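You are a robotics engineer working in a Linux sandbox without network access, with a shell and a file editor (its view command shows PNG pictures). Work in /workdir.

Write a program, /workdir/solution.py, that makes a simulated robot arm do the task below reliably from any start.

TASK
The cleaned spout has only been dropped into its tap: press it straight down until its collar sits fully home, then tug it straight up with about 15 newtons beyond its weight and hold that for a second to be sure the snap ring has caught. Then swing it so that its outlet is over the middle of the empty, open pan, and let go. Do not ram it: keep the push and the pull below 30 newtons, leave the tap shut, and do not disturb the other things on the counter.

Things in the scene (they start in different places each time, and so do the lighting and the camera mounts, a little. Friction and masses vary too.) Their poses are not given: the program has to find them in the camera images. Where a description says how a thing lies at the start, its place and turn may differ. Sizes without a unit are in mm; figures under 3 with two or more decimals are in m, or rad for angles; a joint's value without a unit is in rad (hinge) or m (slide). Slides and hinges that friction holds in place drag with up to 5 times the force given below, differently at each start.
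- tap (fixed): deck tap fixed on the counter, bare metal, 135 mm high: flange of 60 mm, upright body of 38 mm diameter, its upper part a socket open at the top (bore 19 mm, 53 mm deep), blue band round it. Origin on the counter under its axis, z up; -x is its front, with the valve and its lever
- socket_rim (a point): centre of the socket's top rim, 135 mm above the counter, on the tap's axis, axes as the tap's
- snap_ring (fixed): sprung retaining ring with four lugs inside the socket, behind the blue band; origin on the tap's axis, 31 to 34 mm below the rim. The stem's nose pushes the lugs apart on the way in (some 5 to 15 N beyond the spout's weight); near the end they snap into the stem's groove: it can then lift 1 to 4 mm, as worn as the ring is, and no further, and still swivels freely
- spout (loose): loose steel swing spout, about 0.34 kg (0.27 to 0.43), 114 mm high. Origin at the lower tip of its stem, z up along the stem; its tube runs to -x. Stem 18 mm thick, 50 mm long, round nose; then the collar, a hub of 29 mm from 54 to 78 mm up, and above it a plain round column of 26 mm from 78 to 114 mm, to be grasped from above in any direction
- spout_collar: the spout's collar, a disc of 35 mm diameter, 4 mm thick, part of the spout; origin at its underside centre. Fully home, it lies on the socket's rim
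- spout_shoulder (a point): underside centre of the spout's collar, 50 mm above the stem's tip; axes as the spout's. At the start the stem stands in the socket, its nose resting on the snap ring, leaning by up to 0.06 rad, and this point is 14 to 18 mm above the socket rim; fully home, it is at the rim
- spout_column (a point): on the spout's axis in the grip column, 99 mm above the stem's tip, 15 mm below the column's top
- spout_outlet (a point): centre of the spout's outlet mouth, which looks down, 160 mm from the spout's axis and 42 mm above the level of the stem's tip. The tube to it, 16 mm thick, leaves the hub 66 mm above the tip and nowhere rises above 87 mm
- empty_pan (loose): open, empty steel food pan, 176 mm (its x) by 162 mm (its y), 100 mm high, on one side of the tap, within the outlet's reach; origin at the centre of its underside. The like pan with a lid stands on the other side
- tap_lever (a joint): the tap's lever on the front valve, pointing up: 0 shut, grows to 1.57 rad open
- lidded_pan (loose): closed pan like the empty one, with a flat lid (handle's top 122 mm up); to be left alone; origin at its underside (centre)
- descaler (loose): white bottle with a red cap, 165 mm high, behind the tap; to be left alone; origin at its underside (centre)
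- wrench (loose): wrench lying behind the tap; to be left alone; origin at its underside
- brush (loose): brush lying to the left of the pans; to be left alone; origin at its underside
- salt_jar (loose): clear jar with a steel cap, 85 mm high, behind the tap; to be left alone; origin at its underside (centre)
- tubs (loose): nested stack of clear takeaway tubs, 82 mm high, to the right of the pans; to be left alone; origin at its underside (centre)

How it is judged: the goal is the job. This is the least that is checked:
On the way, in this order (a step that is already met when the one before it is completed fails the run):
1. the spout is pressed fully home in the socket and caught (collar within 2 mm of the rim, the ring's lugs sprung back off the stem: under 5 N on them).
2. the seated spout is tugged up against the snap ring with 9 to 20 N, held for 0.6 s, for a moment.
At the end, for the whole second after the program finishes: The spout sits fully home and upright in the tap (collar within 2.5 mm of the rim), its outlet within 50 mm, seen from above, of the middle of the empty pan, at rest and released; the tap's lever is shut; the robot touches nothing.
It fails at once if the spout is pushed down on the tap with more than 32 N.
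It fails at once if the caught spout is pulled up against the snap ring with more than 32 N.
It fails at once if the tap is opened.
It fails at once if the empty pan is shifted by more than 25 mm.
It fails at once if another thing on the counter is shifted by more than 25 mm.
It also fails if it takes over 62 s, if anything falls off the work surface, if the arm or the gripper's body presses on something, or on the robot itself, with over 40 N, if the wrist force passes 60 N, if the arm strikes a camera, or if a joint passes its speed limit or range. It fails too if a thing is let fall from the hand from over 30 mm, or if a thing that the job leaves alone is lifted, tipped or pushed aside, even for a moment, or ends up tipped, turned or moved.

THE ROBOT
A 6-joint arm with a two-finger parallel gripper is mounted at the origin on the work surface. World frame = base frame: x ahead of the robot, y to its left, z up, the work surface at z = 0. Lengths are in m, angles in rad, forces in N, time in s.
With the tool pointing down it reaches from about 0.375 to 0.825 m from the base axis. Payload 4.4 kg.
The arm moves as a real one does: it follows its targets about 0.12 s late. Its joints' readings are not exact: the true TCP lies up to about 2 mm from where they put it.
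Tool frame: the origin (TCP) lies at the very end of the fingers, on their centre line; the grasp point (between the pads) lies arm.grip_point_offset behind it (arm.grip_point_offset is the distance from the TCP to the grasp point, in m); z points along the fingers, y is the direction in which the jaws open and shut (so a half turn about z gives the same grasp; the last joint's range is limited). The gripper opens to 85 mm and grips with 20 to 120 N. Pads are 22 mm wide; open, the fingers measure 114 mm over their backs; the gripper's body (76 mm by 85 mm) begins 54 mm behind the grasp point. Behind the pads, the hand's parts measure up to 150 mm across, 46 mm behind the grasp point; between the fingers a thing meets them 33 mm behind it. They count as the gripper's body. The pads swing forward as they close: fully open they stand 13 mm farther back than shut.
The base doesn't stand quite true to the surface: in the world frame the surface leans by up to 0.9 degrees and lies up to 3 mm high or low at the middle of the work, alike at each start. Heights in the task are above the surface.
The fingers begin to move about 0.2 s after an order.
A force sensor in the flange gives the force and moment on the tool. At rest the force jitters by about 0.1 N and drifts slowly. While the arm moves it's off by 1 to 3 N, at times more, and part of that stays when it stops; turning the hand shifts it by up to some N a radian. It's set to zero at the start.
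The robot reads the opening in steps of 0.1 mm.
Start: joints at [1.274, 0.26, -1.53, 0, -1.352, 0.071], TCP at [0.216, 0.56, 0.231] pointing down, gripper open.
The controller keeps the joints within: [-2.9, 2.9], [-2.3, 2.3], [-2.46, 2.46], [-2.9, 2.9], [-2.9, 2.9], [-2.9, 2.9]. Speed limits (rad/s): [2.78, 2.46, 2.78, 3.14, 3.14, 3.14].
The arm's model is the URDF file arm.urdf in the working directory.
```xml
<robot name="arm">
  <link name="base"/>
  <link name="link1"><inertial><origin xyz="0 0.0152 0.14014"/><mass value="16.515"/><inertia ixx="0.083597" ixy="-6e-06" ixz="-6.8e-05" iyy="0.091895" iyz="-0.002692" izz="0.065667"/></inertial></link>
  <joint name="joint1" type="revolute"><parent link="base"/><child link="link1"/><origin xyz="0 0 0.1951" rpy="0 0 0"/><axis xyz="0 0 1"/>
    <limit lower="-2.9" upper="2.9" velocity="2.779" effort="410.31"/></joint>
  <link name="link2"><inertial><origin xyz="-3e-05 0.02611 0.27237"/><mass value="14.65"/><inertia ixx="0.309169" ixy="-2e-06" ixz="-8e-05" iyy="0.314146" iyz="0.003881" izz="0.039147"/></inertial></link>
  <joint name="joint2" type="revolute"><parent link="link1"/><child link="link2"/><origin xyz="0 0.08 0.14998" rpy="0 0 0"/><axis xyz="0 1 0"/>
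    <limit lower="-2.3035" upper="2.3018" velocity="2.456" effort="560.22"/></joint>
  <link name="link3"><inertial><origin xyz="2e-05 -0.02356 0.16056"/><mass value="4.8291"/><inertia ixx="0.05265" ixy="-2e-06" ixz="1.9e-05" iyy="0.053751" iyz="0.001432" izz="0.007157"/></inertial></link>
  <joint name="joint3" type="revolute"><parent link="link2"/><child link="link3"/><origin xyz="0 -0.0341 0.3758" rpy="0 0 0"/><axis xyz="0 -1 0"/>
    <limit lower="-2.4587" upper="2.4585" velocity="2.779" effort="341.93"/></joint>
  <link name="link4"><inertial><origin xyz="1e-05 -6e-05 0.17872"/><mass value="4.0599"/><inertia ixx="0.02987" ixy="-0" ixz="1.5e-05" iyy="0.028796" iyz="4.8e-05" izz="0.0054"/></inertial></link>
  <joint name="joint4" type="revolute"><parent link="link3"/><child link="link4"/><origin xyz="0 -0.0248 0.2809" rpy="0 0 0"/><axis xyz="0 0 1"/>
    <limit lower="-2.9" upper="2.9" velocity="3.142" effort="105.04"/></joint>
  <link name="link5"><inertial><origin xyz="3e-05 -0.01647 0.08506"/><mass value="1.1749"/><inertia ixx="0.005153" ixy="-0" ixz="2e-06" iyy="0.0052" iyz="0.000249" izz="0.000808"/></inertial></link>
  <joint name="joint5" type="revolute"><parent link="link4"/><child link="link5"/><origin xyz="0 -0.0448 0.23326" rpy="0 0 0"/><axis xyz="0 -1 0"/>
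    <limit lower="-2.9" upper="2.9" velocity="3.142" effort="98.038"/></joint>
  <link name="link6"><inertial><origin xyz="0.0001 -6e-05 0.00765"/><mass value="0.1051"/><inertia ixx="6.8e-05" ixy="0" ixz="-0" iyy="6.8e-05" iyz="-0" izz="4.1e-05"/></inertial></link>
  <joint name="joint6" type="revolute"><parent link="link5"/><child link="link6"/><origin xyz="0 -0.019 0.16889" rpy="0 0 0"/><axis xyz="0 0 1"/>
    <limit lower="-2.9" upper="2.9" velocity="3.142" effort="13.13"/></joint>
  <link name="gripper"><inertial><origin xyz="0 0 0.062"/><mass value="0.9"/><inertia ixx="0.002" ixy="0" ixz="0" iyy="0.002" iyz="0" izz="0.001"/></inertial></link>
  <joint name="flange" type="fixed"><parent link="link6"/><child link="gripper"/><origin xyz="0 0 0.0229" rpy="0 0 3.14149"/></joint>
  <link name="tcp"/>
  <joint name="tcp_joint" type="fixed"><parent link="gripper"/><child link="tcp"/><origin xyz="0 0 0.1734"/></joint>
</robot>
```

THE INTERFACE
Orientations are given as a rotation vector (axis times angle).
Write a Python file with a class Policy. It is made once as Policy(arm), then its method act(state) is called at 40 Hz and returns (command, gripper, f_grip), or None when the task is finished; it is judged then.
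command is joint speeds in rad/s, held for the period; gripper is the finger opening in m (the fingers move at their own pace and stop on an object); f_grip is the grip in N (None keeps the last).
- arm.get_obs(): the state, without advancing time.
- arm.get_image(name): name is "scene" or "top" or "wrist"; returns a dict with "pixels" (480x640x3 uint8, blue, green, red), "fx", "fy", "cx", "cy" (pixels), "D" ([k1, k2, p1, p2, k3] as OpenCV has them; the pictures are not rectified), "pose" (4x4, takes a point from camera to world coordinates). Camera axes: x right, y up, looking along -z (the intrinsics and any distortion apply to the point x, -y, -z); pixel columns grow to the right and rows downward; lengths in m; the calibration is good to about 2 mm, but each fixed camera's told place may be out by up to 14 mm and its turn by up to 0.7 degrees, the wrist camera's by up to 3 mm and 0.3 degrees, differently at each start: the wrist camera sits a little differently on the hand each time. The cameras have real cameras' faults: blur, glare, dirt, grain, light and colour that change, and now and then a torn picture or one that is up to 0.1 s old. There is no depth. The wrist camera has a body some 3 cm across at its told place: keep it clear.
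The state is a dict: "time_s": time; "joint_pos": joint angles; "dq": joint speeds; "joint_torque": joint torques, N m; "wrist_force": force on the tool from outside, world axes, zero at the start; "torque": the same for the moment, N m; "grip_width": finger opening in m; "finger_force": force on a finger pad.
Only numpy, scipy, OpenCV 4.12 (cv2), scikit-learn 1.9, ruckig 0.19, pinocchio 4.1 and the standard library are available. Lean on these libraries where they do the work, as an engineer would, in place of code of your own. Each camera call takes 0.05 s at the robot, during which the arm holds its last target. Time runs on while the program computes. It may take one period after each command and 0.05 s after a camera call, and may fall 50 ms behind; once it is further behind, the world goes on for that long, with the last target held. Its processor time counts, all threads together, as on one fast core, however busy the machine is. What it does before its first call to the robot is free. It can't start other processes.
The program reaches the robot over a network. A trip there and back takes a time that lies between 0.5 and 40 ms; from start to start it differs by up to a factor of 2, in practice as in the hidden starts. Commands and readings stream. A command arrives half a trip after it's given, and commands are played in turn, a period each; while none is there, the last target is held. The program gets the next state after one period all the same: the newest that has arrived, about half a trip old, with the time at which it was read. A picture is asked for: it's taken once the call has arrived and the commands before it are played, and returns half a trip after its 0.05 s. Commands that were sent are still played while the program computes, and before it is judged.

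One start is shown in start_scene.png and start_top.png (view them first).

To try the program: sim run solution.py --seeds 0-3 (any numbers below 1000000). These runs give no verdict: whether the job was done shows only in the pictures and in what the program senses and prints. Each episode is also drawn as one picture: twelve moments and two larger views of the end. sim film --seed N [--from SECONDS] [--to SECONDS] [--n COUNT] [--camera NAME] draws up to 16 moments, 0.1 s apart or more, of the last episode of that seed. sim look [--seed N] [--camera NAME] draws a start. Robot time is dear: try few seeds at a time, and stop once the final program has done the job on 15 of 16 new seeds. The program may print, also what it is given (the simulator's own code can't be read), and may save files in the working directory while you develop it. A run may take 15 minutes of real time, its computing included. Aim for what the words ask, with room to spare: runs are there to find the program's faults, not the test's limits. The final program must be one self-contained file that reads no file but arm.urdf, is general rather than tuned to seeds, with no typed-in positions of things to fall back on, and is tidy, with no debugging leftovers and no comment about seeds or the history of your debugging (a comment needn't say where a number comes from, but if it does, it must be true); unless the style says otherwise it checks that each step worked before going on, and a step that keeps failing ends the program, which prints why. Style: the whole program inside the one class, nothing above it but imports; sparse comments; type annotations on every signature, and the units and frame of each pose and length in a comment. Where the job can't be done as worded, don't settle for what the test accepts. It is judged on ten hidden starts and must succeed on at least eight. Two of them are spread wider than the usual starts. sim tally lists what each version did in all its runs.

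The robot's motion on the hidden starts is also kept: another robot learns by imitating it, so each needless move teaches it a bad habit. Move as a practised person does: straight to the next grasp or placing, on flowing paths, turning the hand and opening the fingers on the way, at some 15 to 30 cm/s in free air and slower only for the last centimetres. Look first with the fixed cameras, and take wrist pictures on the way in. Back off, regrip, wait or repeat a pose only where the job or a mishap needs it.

View /workdir/start_scene.png

View /workdir/start_top.png

```bash
cd /workdir; ls -la; sim --help; sim run --help; sim look --help; sim film --help; nproc; python3 -c "import cv2,matplotlib;print(1)"
```

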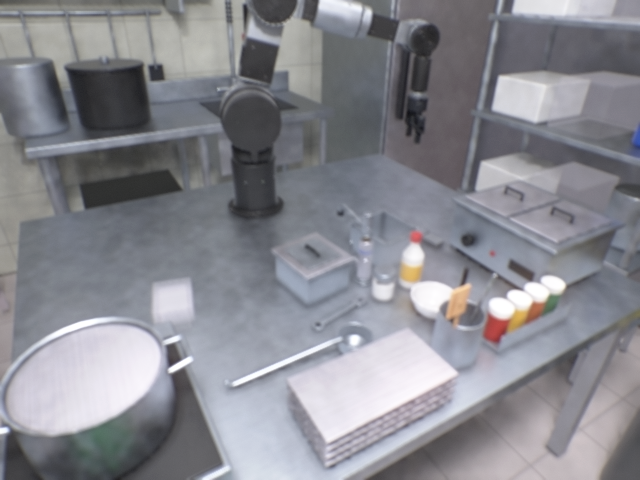

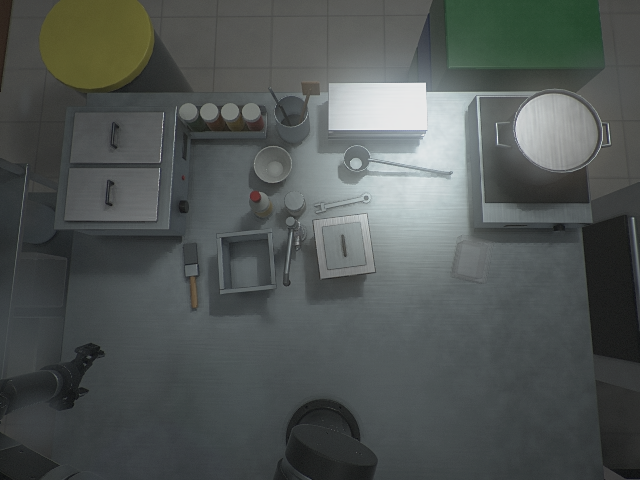

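```text
total 720
drwxr-xr-x  3 agent agent   4096 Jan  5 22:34 .
drwxr-xr-x 23 root  root    4096 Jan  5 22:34 ..
-rw-r--r--  1 agent agent   3039 Jan  1  1970 arm.urdf
drwxr-xr-x  2 agent agent   4096 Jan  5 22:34 pics
-rw-r--r--  1 agent agent 357211 Jan  1  1970 start_scene.png
-rw-r--r--  1 agent agent 356758 Jan  1  1970 start_top.png
usage: sim [-h] {run,look,film,tally} ...

positional arguments:
  {run,look,film,tally}

options:
  -h, --help            show this help message and exit
usage: sim run [-h] [--seeds SEEDS] [--film] program

positional arguments:
  program

options:
  -h, --help     show this help message and exit
  --seeds SEEDS
  --film
usage: sim look [-h] [--seed SEED] [--camera CAMERA]

options:
  -h, --help       show this help message and exit
  --seed SEED
  --camera CAMERA
usage: sim film [-h] [--seed SEED] [--from START] [--to STOP] [--n N]
                [--camera CAMERA]

options:
  -h, --help       show this help message and exit
  --seed SEED
  --from START
  --to STOP
  --n N
  --camera CAMERA
4
Traceback (most recent call last):
  File "<string>", line 1, in <module>
    import cv2,matplotlib;print(1)
    ^^^^^^^^^^^^^^^^^^^^^
ModuleNotFoundError: No module named 'matplotlib'
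```

```bash
cd /workdir; mkdir -p data; cat > cap0.py <<'E'
import numpy as np, pickle, time
class Policy:
    def __init__(s, arm):
        s.arm=arm
        print([a for a in dir(arm) if not a.startswith('_')], arm.grip_point_offset)
    def act(s, st):
        d={n:s.arm.get_image(n) for n in ('top','scene','wrist')}
        d['st']=st
        np.set_printoptions(precision=4,suppress=True)
        print(st)
        for n in ('top','scene','wrist'): print(n,{k:v for k,v in d[n].items() if k!='pixels'})
        pickle.dump(d,open('data/c0_%d.pkl'%(time.time()*1000),'wb'))
        return None
E
time sim run cap0.py --seeds 0-1; sim look --seed 2 --camera top; sim look --seed 3; ls pics data; sim tally
```

```text
seed 0: ran (1.45 s)
  peaks (forces smoothed over 0.04 s; joint_speed as a share of its limit): {'wrist_N': 0.03, 'joint_speed': 0.0}
  printed:
    ['MotionError', 'get_image', 'get_obs', 'grip_point_offset'] 0.0187
    {'time_s': 0.0, 'joint_pos': array([ 1.2742,  0.2605, -1.5304,  0.0001, -1.3517,  0.0713]), 'dq': array([ 0.0004, -0.0003, -0.0009, -0.0002, -0.0009, -0.0002]), 'joint_torque': array([  0.349 , -72.616 ,  46.6407,  -1.2968,  -0.0059,   0.0044]), 'wrist_force': array([0., 0., 0.]), 'torque': array([-0.    , -0.0005,  0.0003]), 'finger_force': 0.0, 'grip_width': 0.085386}
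    top {'fx': 414.6066666666666, 'fy': 414.6066666666666, 'cx': 319.5, 'cy': 239.5, 'D': array([-0.,  0.,  0.,  0.,  0.]), 'pose': array([[ 0.0053,  0.9869, -0.161 ,  0.3656],
           [-1.    ,  0.0056,  0.0018, -0.0083],
           [ 0.0027,  0.161 ,  0.987 ,  1.2812],
           [ 0.    ,  0.    ,  0.    ,  1.    ]])}
    scene {'fx': 433.96, 'fy': 433.46, 'cx': 319.92, 'cy': 238.35, 'D': array([-0.0539,  0.0591, -0.0008,  0.0007, -0.0192]), 'pose': array([[ 0.5339, -0.433 ,  0.7262,  1.4183],
           [ 0.8455,  0.2644, -0.464 , -0.5751],
           [ 0.0089,  0.8617,  0.5073,  0.7575],
           [ 0.    ,  0.    ,  0.    ,  1.    ]])}
    wrist {'fx': 432.4, 'fy': 432.2, 'cx': 320.5, 'cy': 239.9, 'D': array([-0.028 ,  0.0185,  0.    ,  0.    ,  0.    ]), 'pose': array([[ 0.9333,  0.3463,  0.095 ,  0.2532],
           [-0.3591,  0.8992,  0.2498,  0.6189],
           [ 0.001 , -0.2672,  0.9636,  0.3737],
           [ 0.    ,  0.    ,  0.    ,  1.    ]])}
seed 1: ran (1.46 s)
  peaks (forces smoothed over 0.04 s; joint_speed as a share of its limit): {'wrist_N': 0.03, 'joint_speed': 0.0}
  printed:
    ['MotionError', 'get_image', 'get_obs', 'grip_point_offset'] 0.0187
    {'time_s': 0.0, 'joint_pos': array([ 1.2742,  0.2605, -1.5304,  0.0001, -1.3517,  0.0713]), 'dq': array([-0.0002,  0.0002, -0.0007,  0.0002,  0.0008,  0.0005]), 'joint_torque': array([  0.3514, -72.6305,  46.6462,  -1.2952,   0.0063,   0.0103]), 'wrist_force': array([0., 0., 0.]), 'torque': array([0.0057, 0.0038, 0.0021]), 'finger_force': 0.0, 'grip_width': 0.085386}
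    top {'fx': 414.6066666666666, 'fy': 414.6066666666666, 'cx': 319.5, 'cy': 239.5, 'D': array([-0.,  0.,  0.,  0.,  0.]), 'pose': array([[ 0.0144,  0.9859, -0.1666,  0.3552],
           [-0.9996,  0.0182,  0.0215,  0.0154],
           [ 0.0243,  0.1663,  0.9858,  1.2566],
           [ 0.    ,  0.    ,  0.    ,  1.    ]])}
    scene {'fx': 433.96, 'fy': 433.46, 'cx': 319.92, 'cy': 238.35, 'D': array([-0.0539,  0.0591, -0.0008,  0.0007, -0.0192]), 'pose': array([[ 0.5428, -0.4448,  0.7124,  1.4059],
           [ 0.8398,  0.2999, -0.4526, -0.5521],
           [-0.0123,  0.8439,  0.5363,  0.7502],
           [ 0.    ,  0.    ,  0.    ,  1.    ]])}
    wrist {'fx': 432.4, 'fy': 432.2, 'cx': 320.5, 'cy': 239.9, 'D': array([-0.028 ,  0.0185,  0.    ,  0.    ,  0.    ]), 'pose': array([[ 0.9333,  0.3463,  0.095 ,  0.2532],
           [-0.3591,  0.8992,  0.2498,  0.6188],
           [ 0.001 , -0.2672,  0.9636,  0.3737],
           [ 0.    ,  0.    ,  0.    ,  1.    ]])}
2 run
picture: /workdir/pics/look_1.png
picture: /workdir/pics/look_2.png
data:
c0_1799188486210.pkl
c0_1799188486252.pkl

pics:
look_1.png
look_2.png
version 1, cap0.py: 2 runs, on seeds 0-1; peak wrist force 0 N, highest fall 0 mm, largest shift of a thing to be left alone 0 mm
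The program as it stands hasn't run.

real	0m3.238s
user	0m0.026s
sys	0m0.000s
```

```bash
cd /workdir; for s in 4 5 6 7 8 9 10 11 12 13 14 15; do sim look --seed $s --camera top; sim look --seed $s --camera scene; done >/dev/null; ls pics; python3 -c "
import cv2,numpy as np
print(cv2.imread('pics/look_1.png').shape,cv2.imread('pics/look_2.png').shape)
T=[cv2.resize(cv2.imread(f'pics/look_{i}.png')[150:350,170:440],None,fx=2,fy=2,interpolation=cv2.INTER_CUBIC) for i in range(3,27,2)]
cv2.imwrite('t.png',np.vstack([np.hstack(T[i:i+3]) for i in range(0,12,3)]))
T=[cv2.resize(cv2.imread(f'pics/look_{i}.png')[160:360,210:480],None,fx=2,fy=2,interpolation=cv2.INTER_CUBIC) for i in range(4,27,2)]
cv2.imwrite('s.png',np.vstack([np.hstack(T[i:i+3]) for i in range(0,12,3)]))
"; sim tally
```

View /workdir/t.png

View /workdir/s.png

```text
look_1.png
look_10.png
look_11.png
look_12.png
look_13.png
look_14.png
look_15.png
look_16.png
look_17.png
look_18.png
look_19.png
look_2.png
look_20.png
look_21.png
look_22.png
look_23.png
look_24.png
look_25.png
look_26.png
look_3.png
look_4.png
look_5.png
look_6.png
look_7.png
look_8.png
look_9.png
(480, 640, 3) (480, 640, 3)
version 1, cap0.py: 2 runs, on seeds 0-1; peak wrist force 0 N, highest fall 0 mm, largest shift of a thing to be left alone 0 mm
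The program as it stands hasn't run.
```

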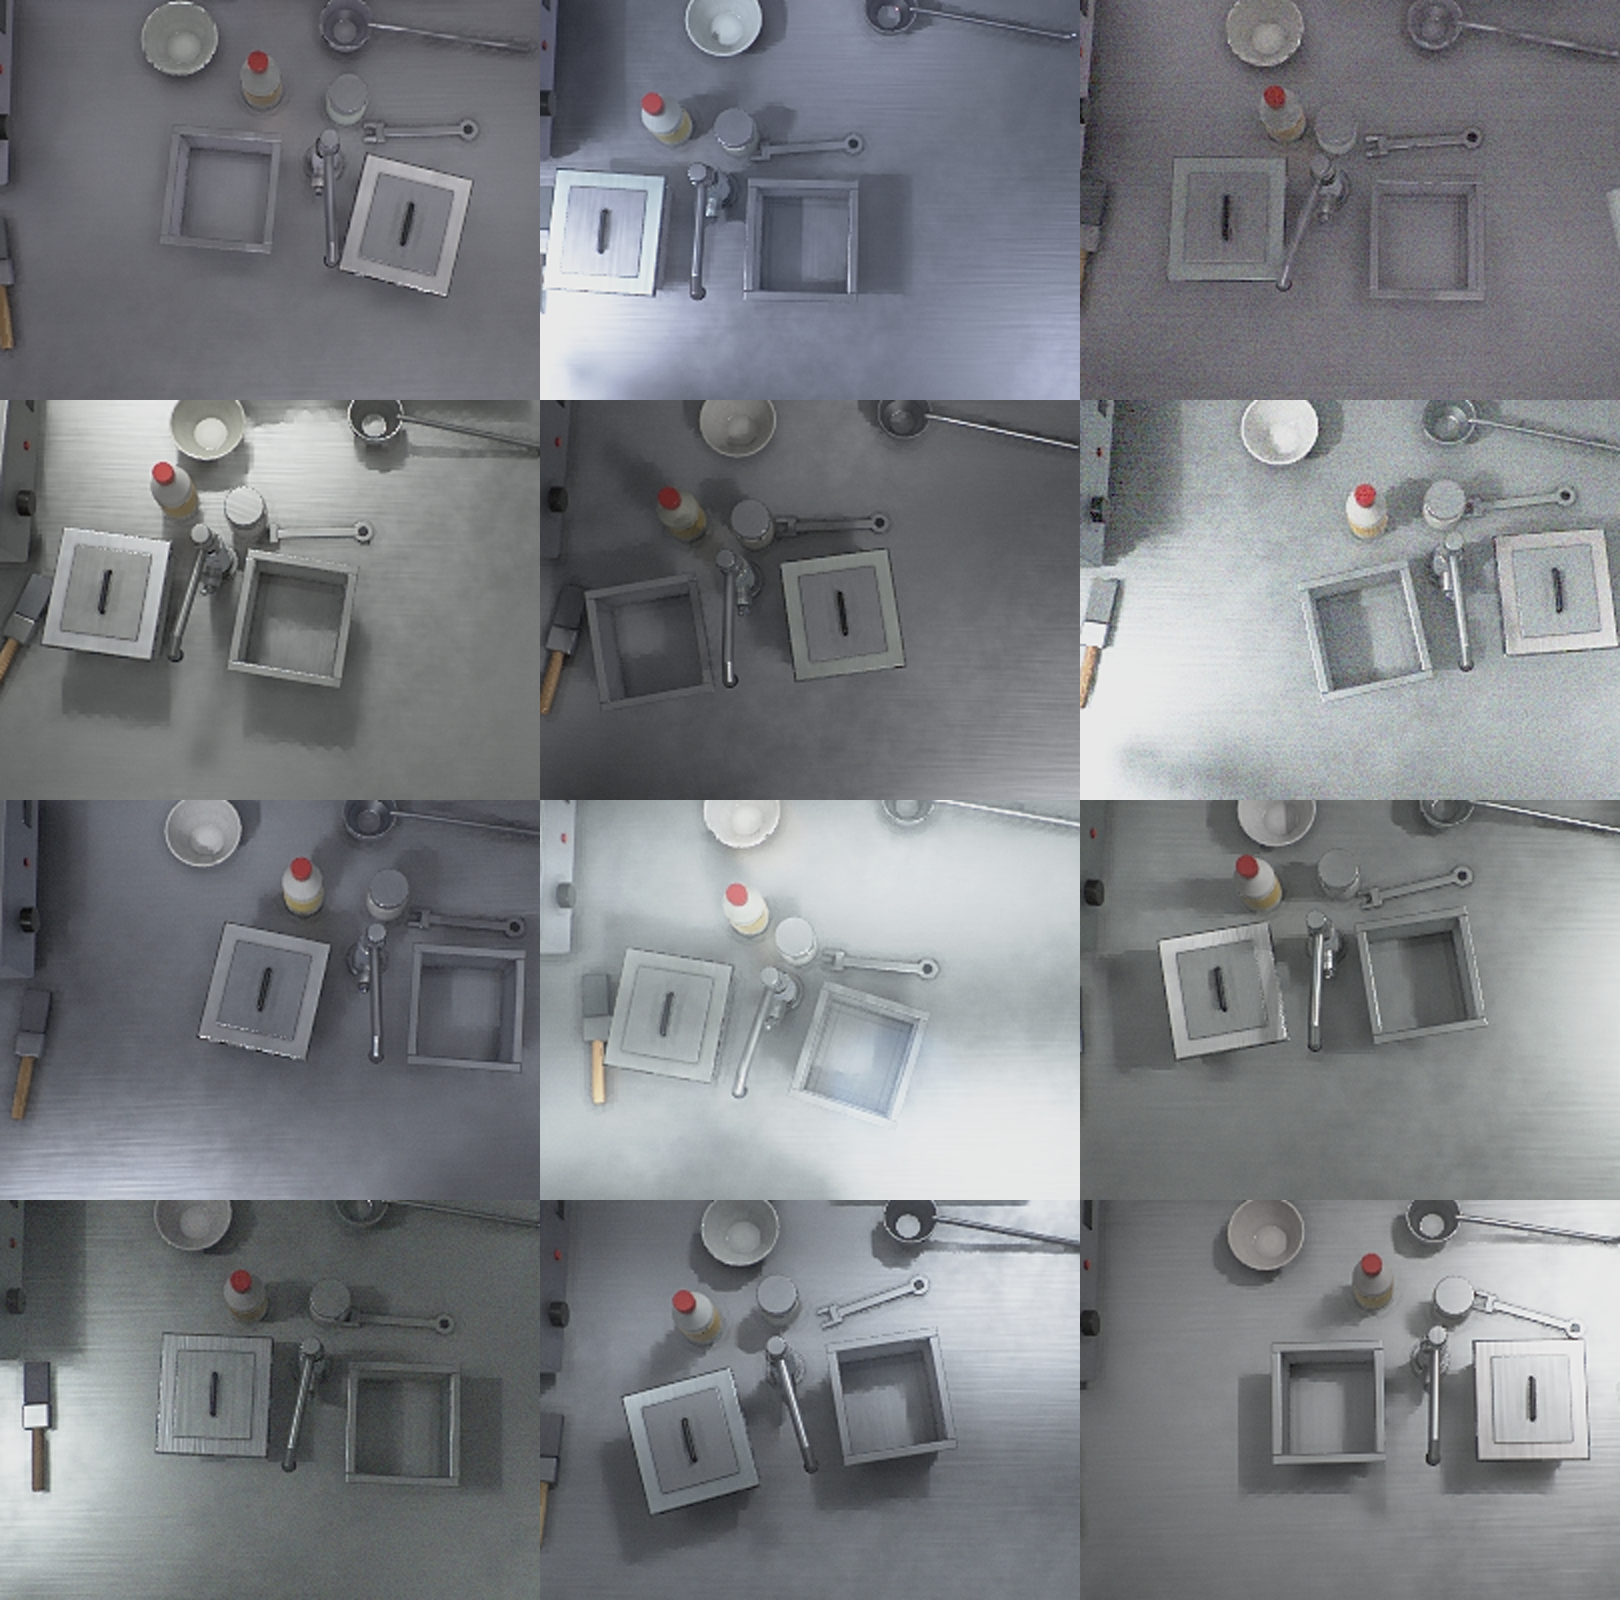

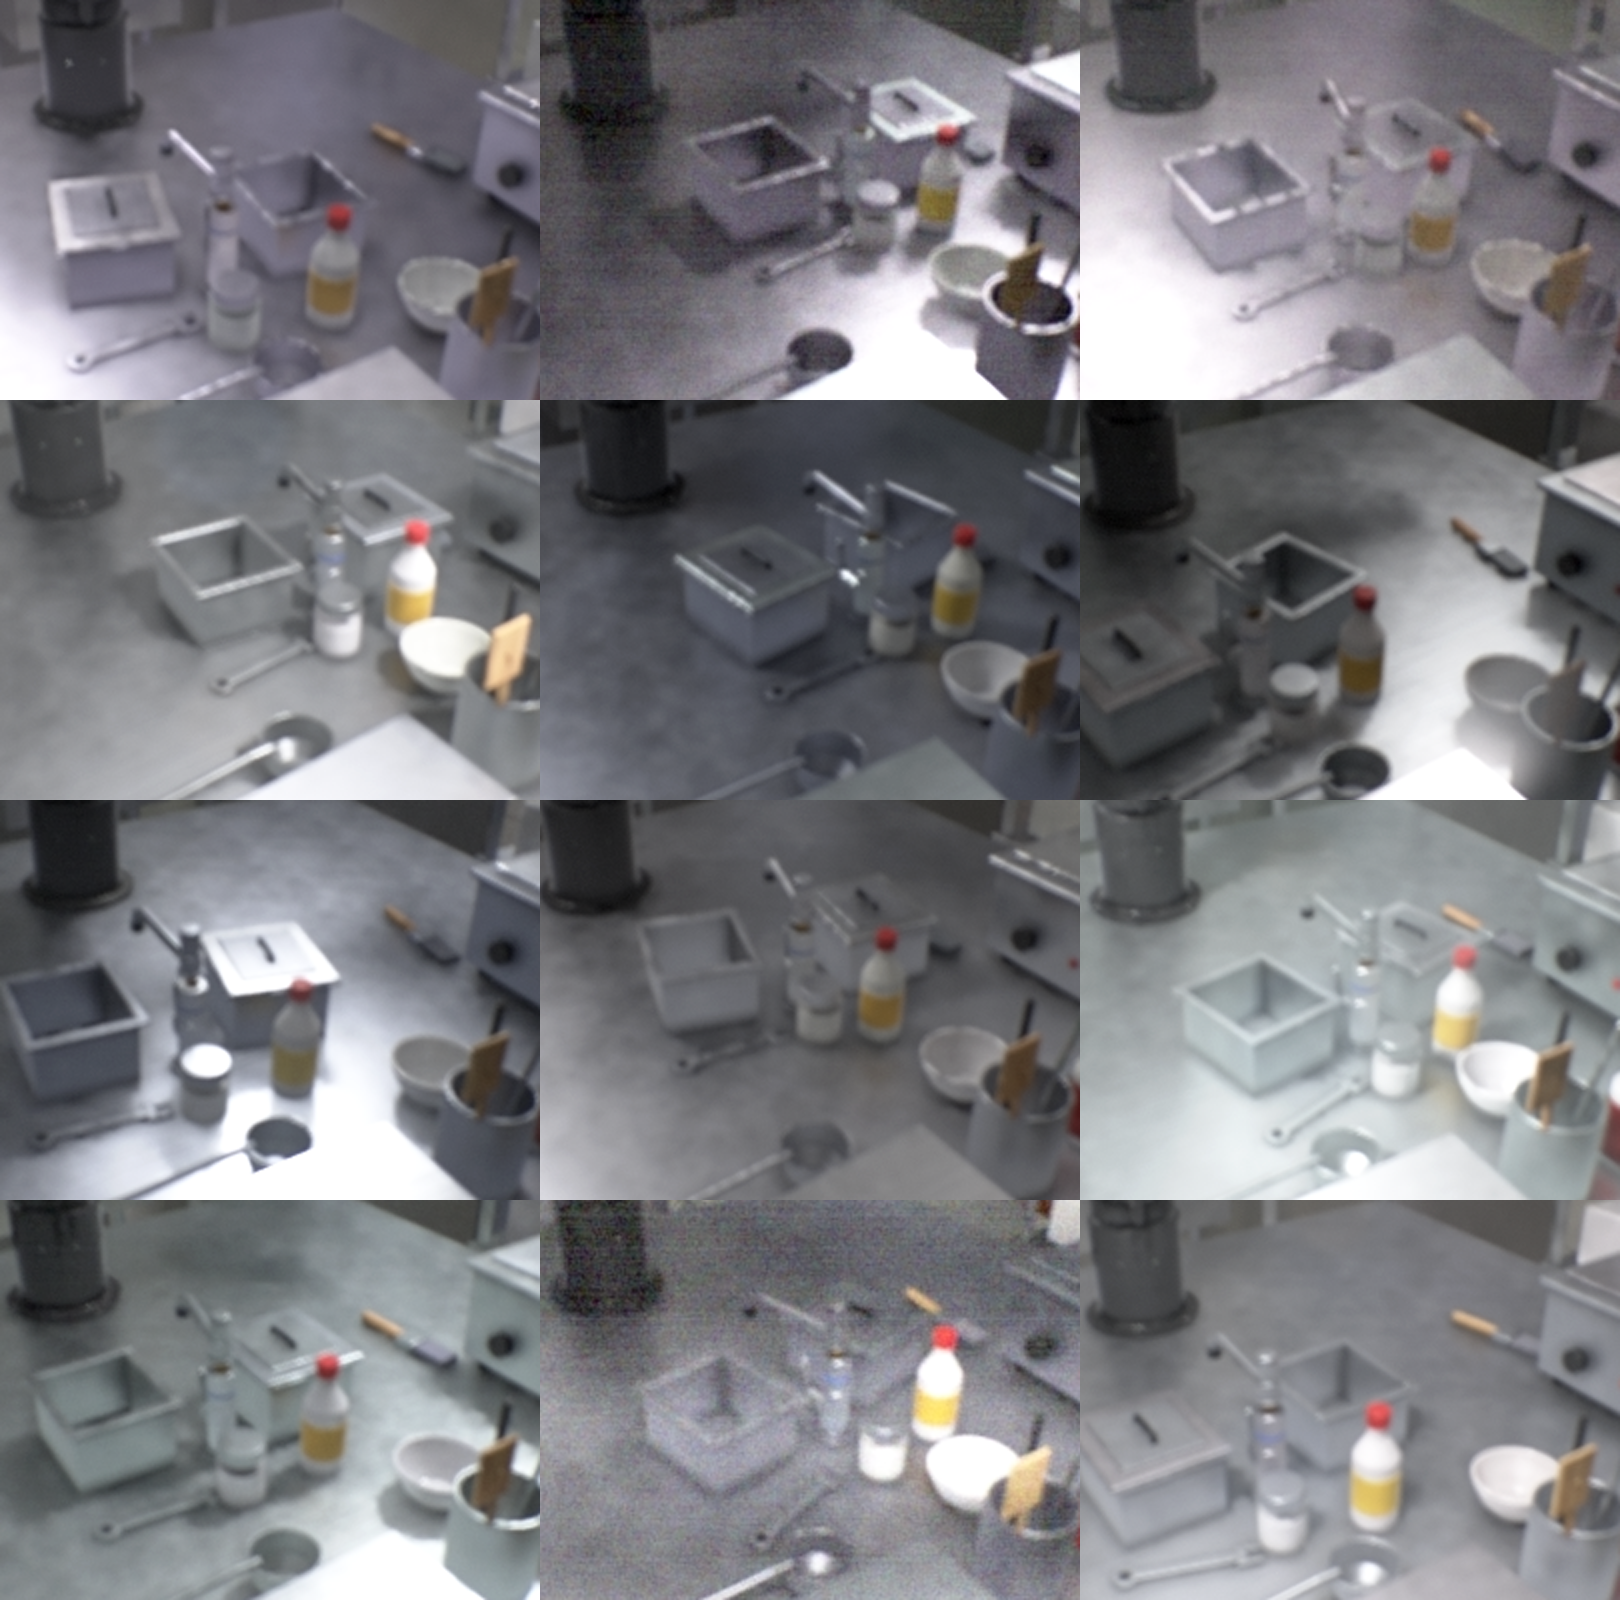

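```bash
cd /workdir; mkdir -p tops; for s in $(seq 100 179); do p=$(sim look --seed $s --camera top | sed 's/picture: //'); mv $p tops/$s.png; done; cat > v.py <<'E'
import pickle,glob,cv2,numpy as np
def proj(c,P):
    T=c['pose'];p=(P-T[:3,3])@T[:3,:3]
    return np.stack([c['fx']*p[...,0]/-p[...,2]+c['cx'],c['fy']*p[...,1]/p[...,2]+c['cy']],-1)
o=[]
for f in sorted(glob.glob('data/c0*')):
    c=pickle.load(open(f,'rb'))['top']
    X,Y=np.meshgrid(0.75-np.arange(800)*0.0005,0.35-np.arange(1400)*0.0005,indexing='ij')
    uv=proj(c,np.stack([X,Y,X*0+0.1],-1)).astype('f4')
    o.append(cv2.remap(c['pixels'],uv,None,cv2.INTER_CUBIC))
cv2.imwrite('t.png',np.vstack(o))
E
python3 v.py
```

View /workdir/t.png

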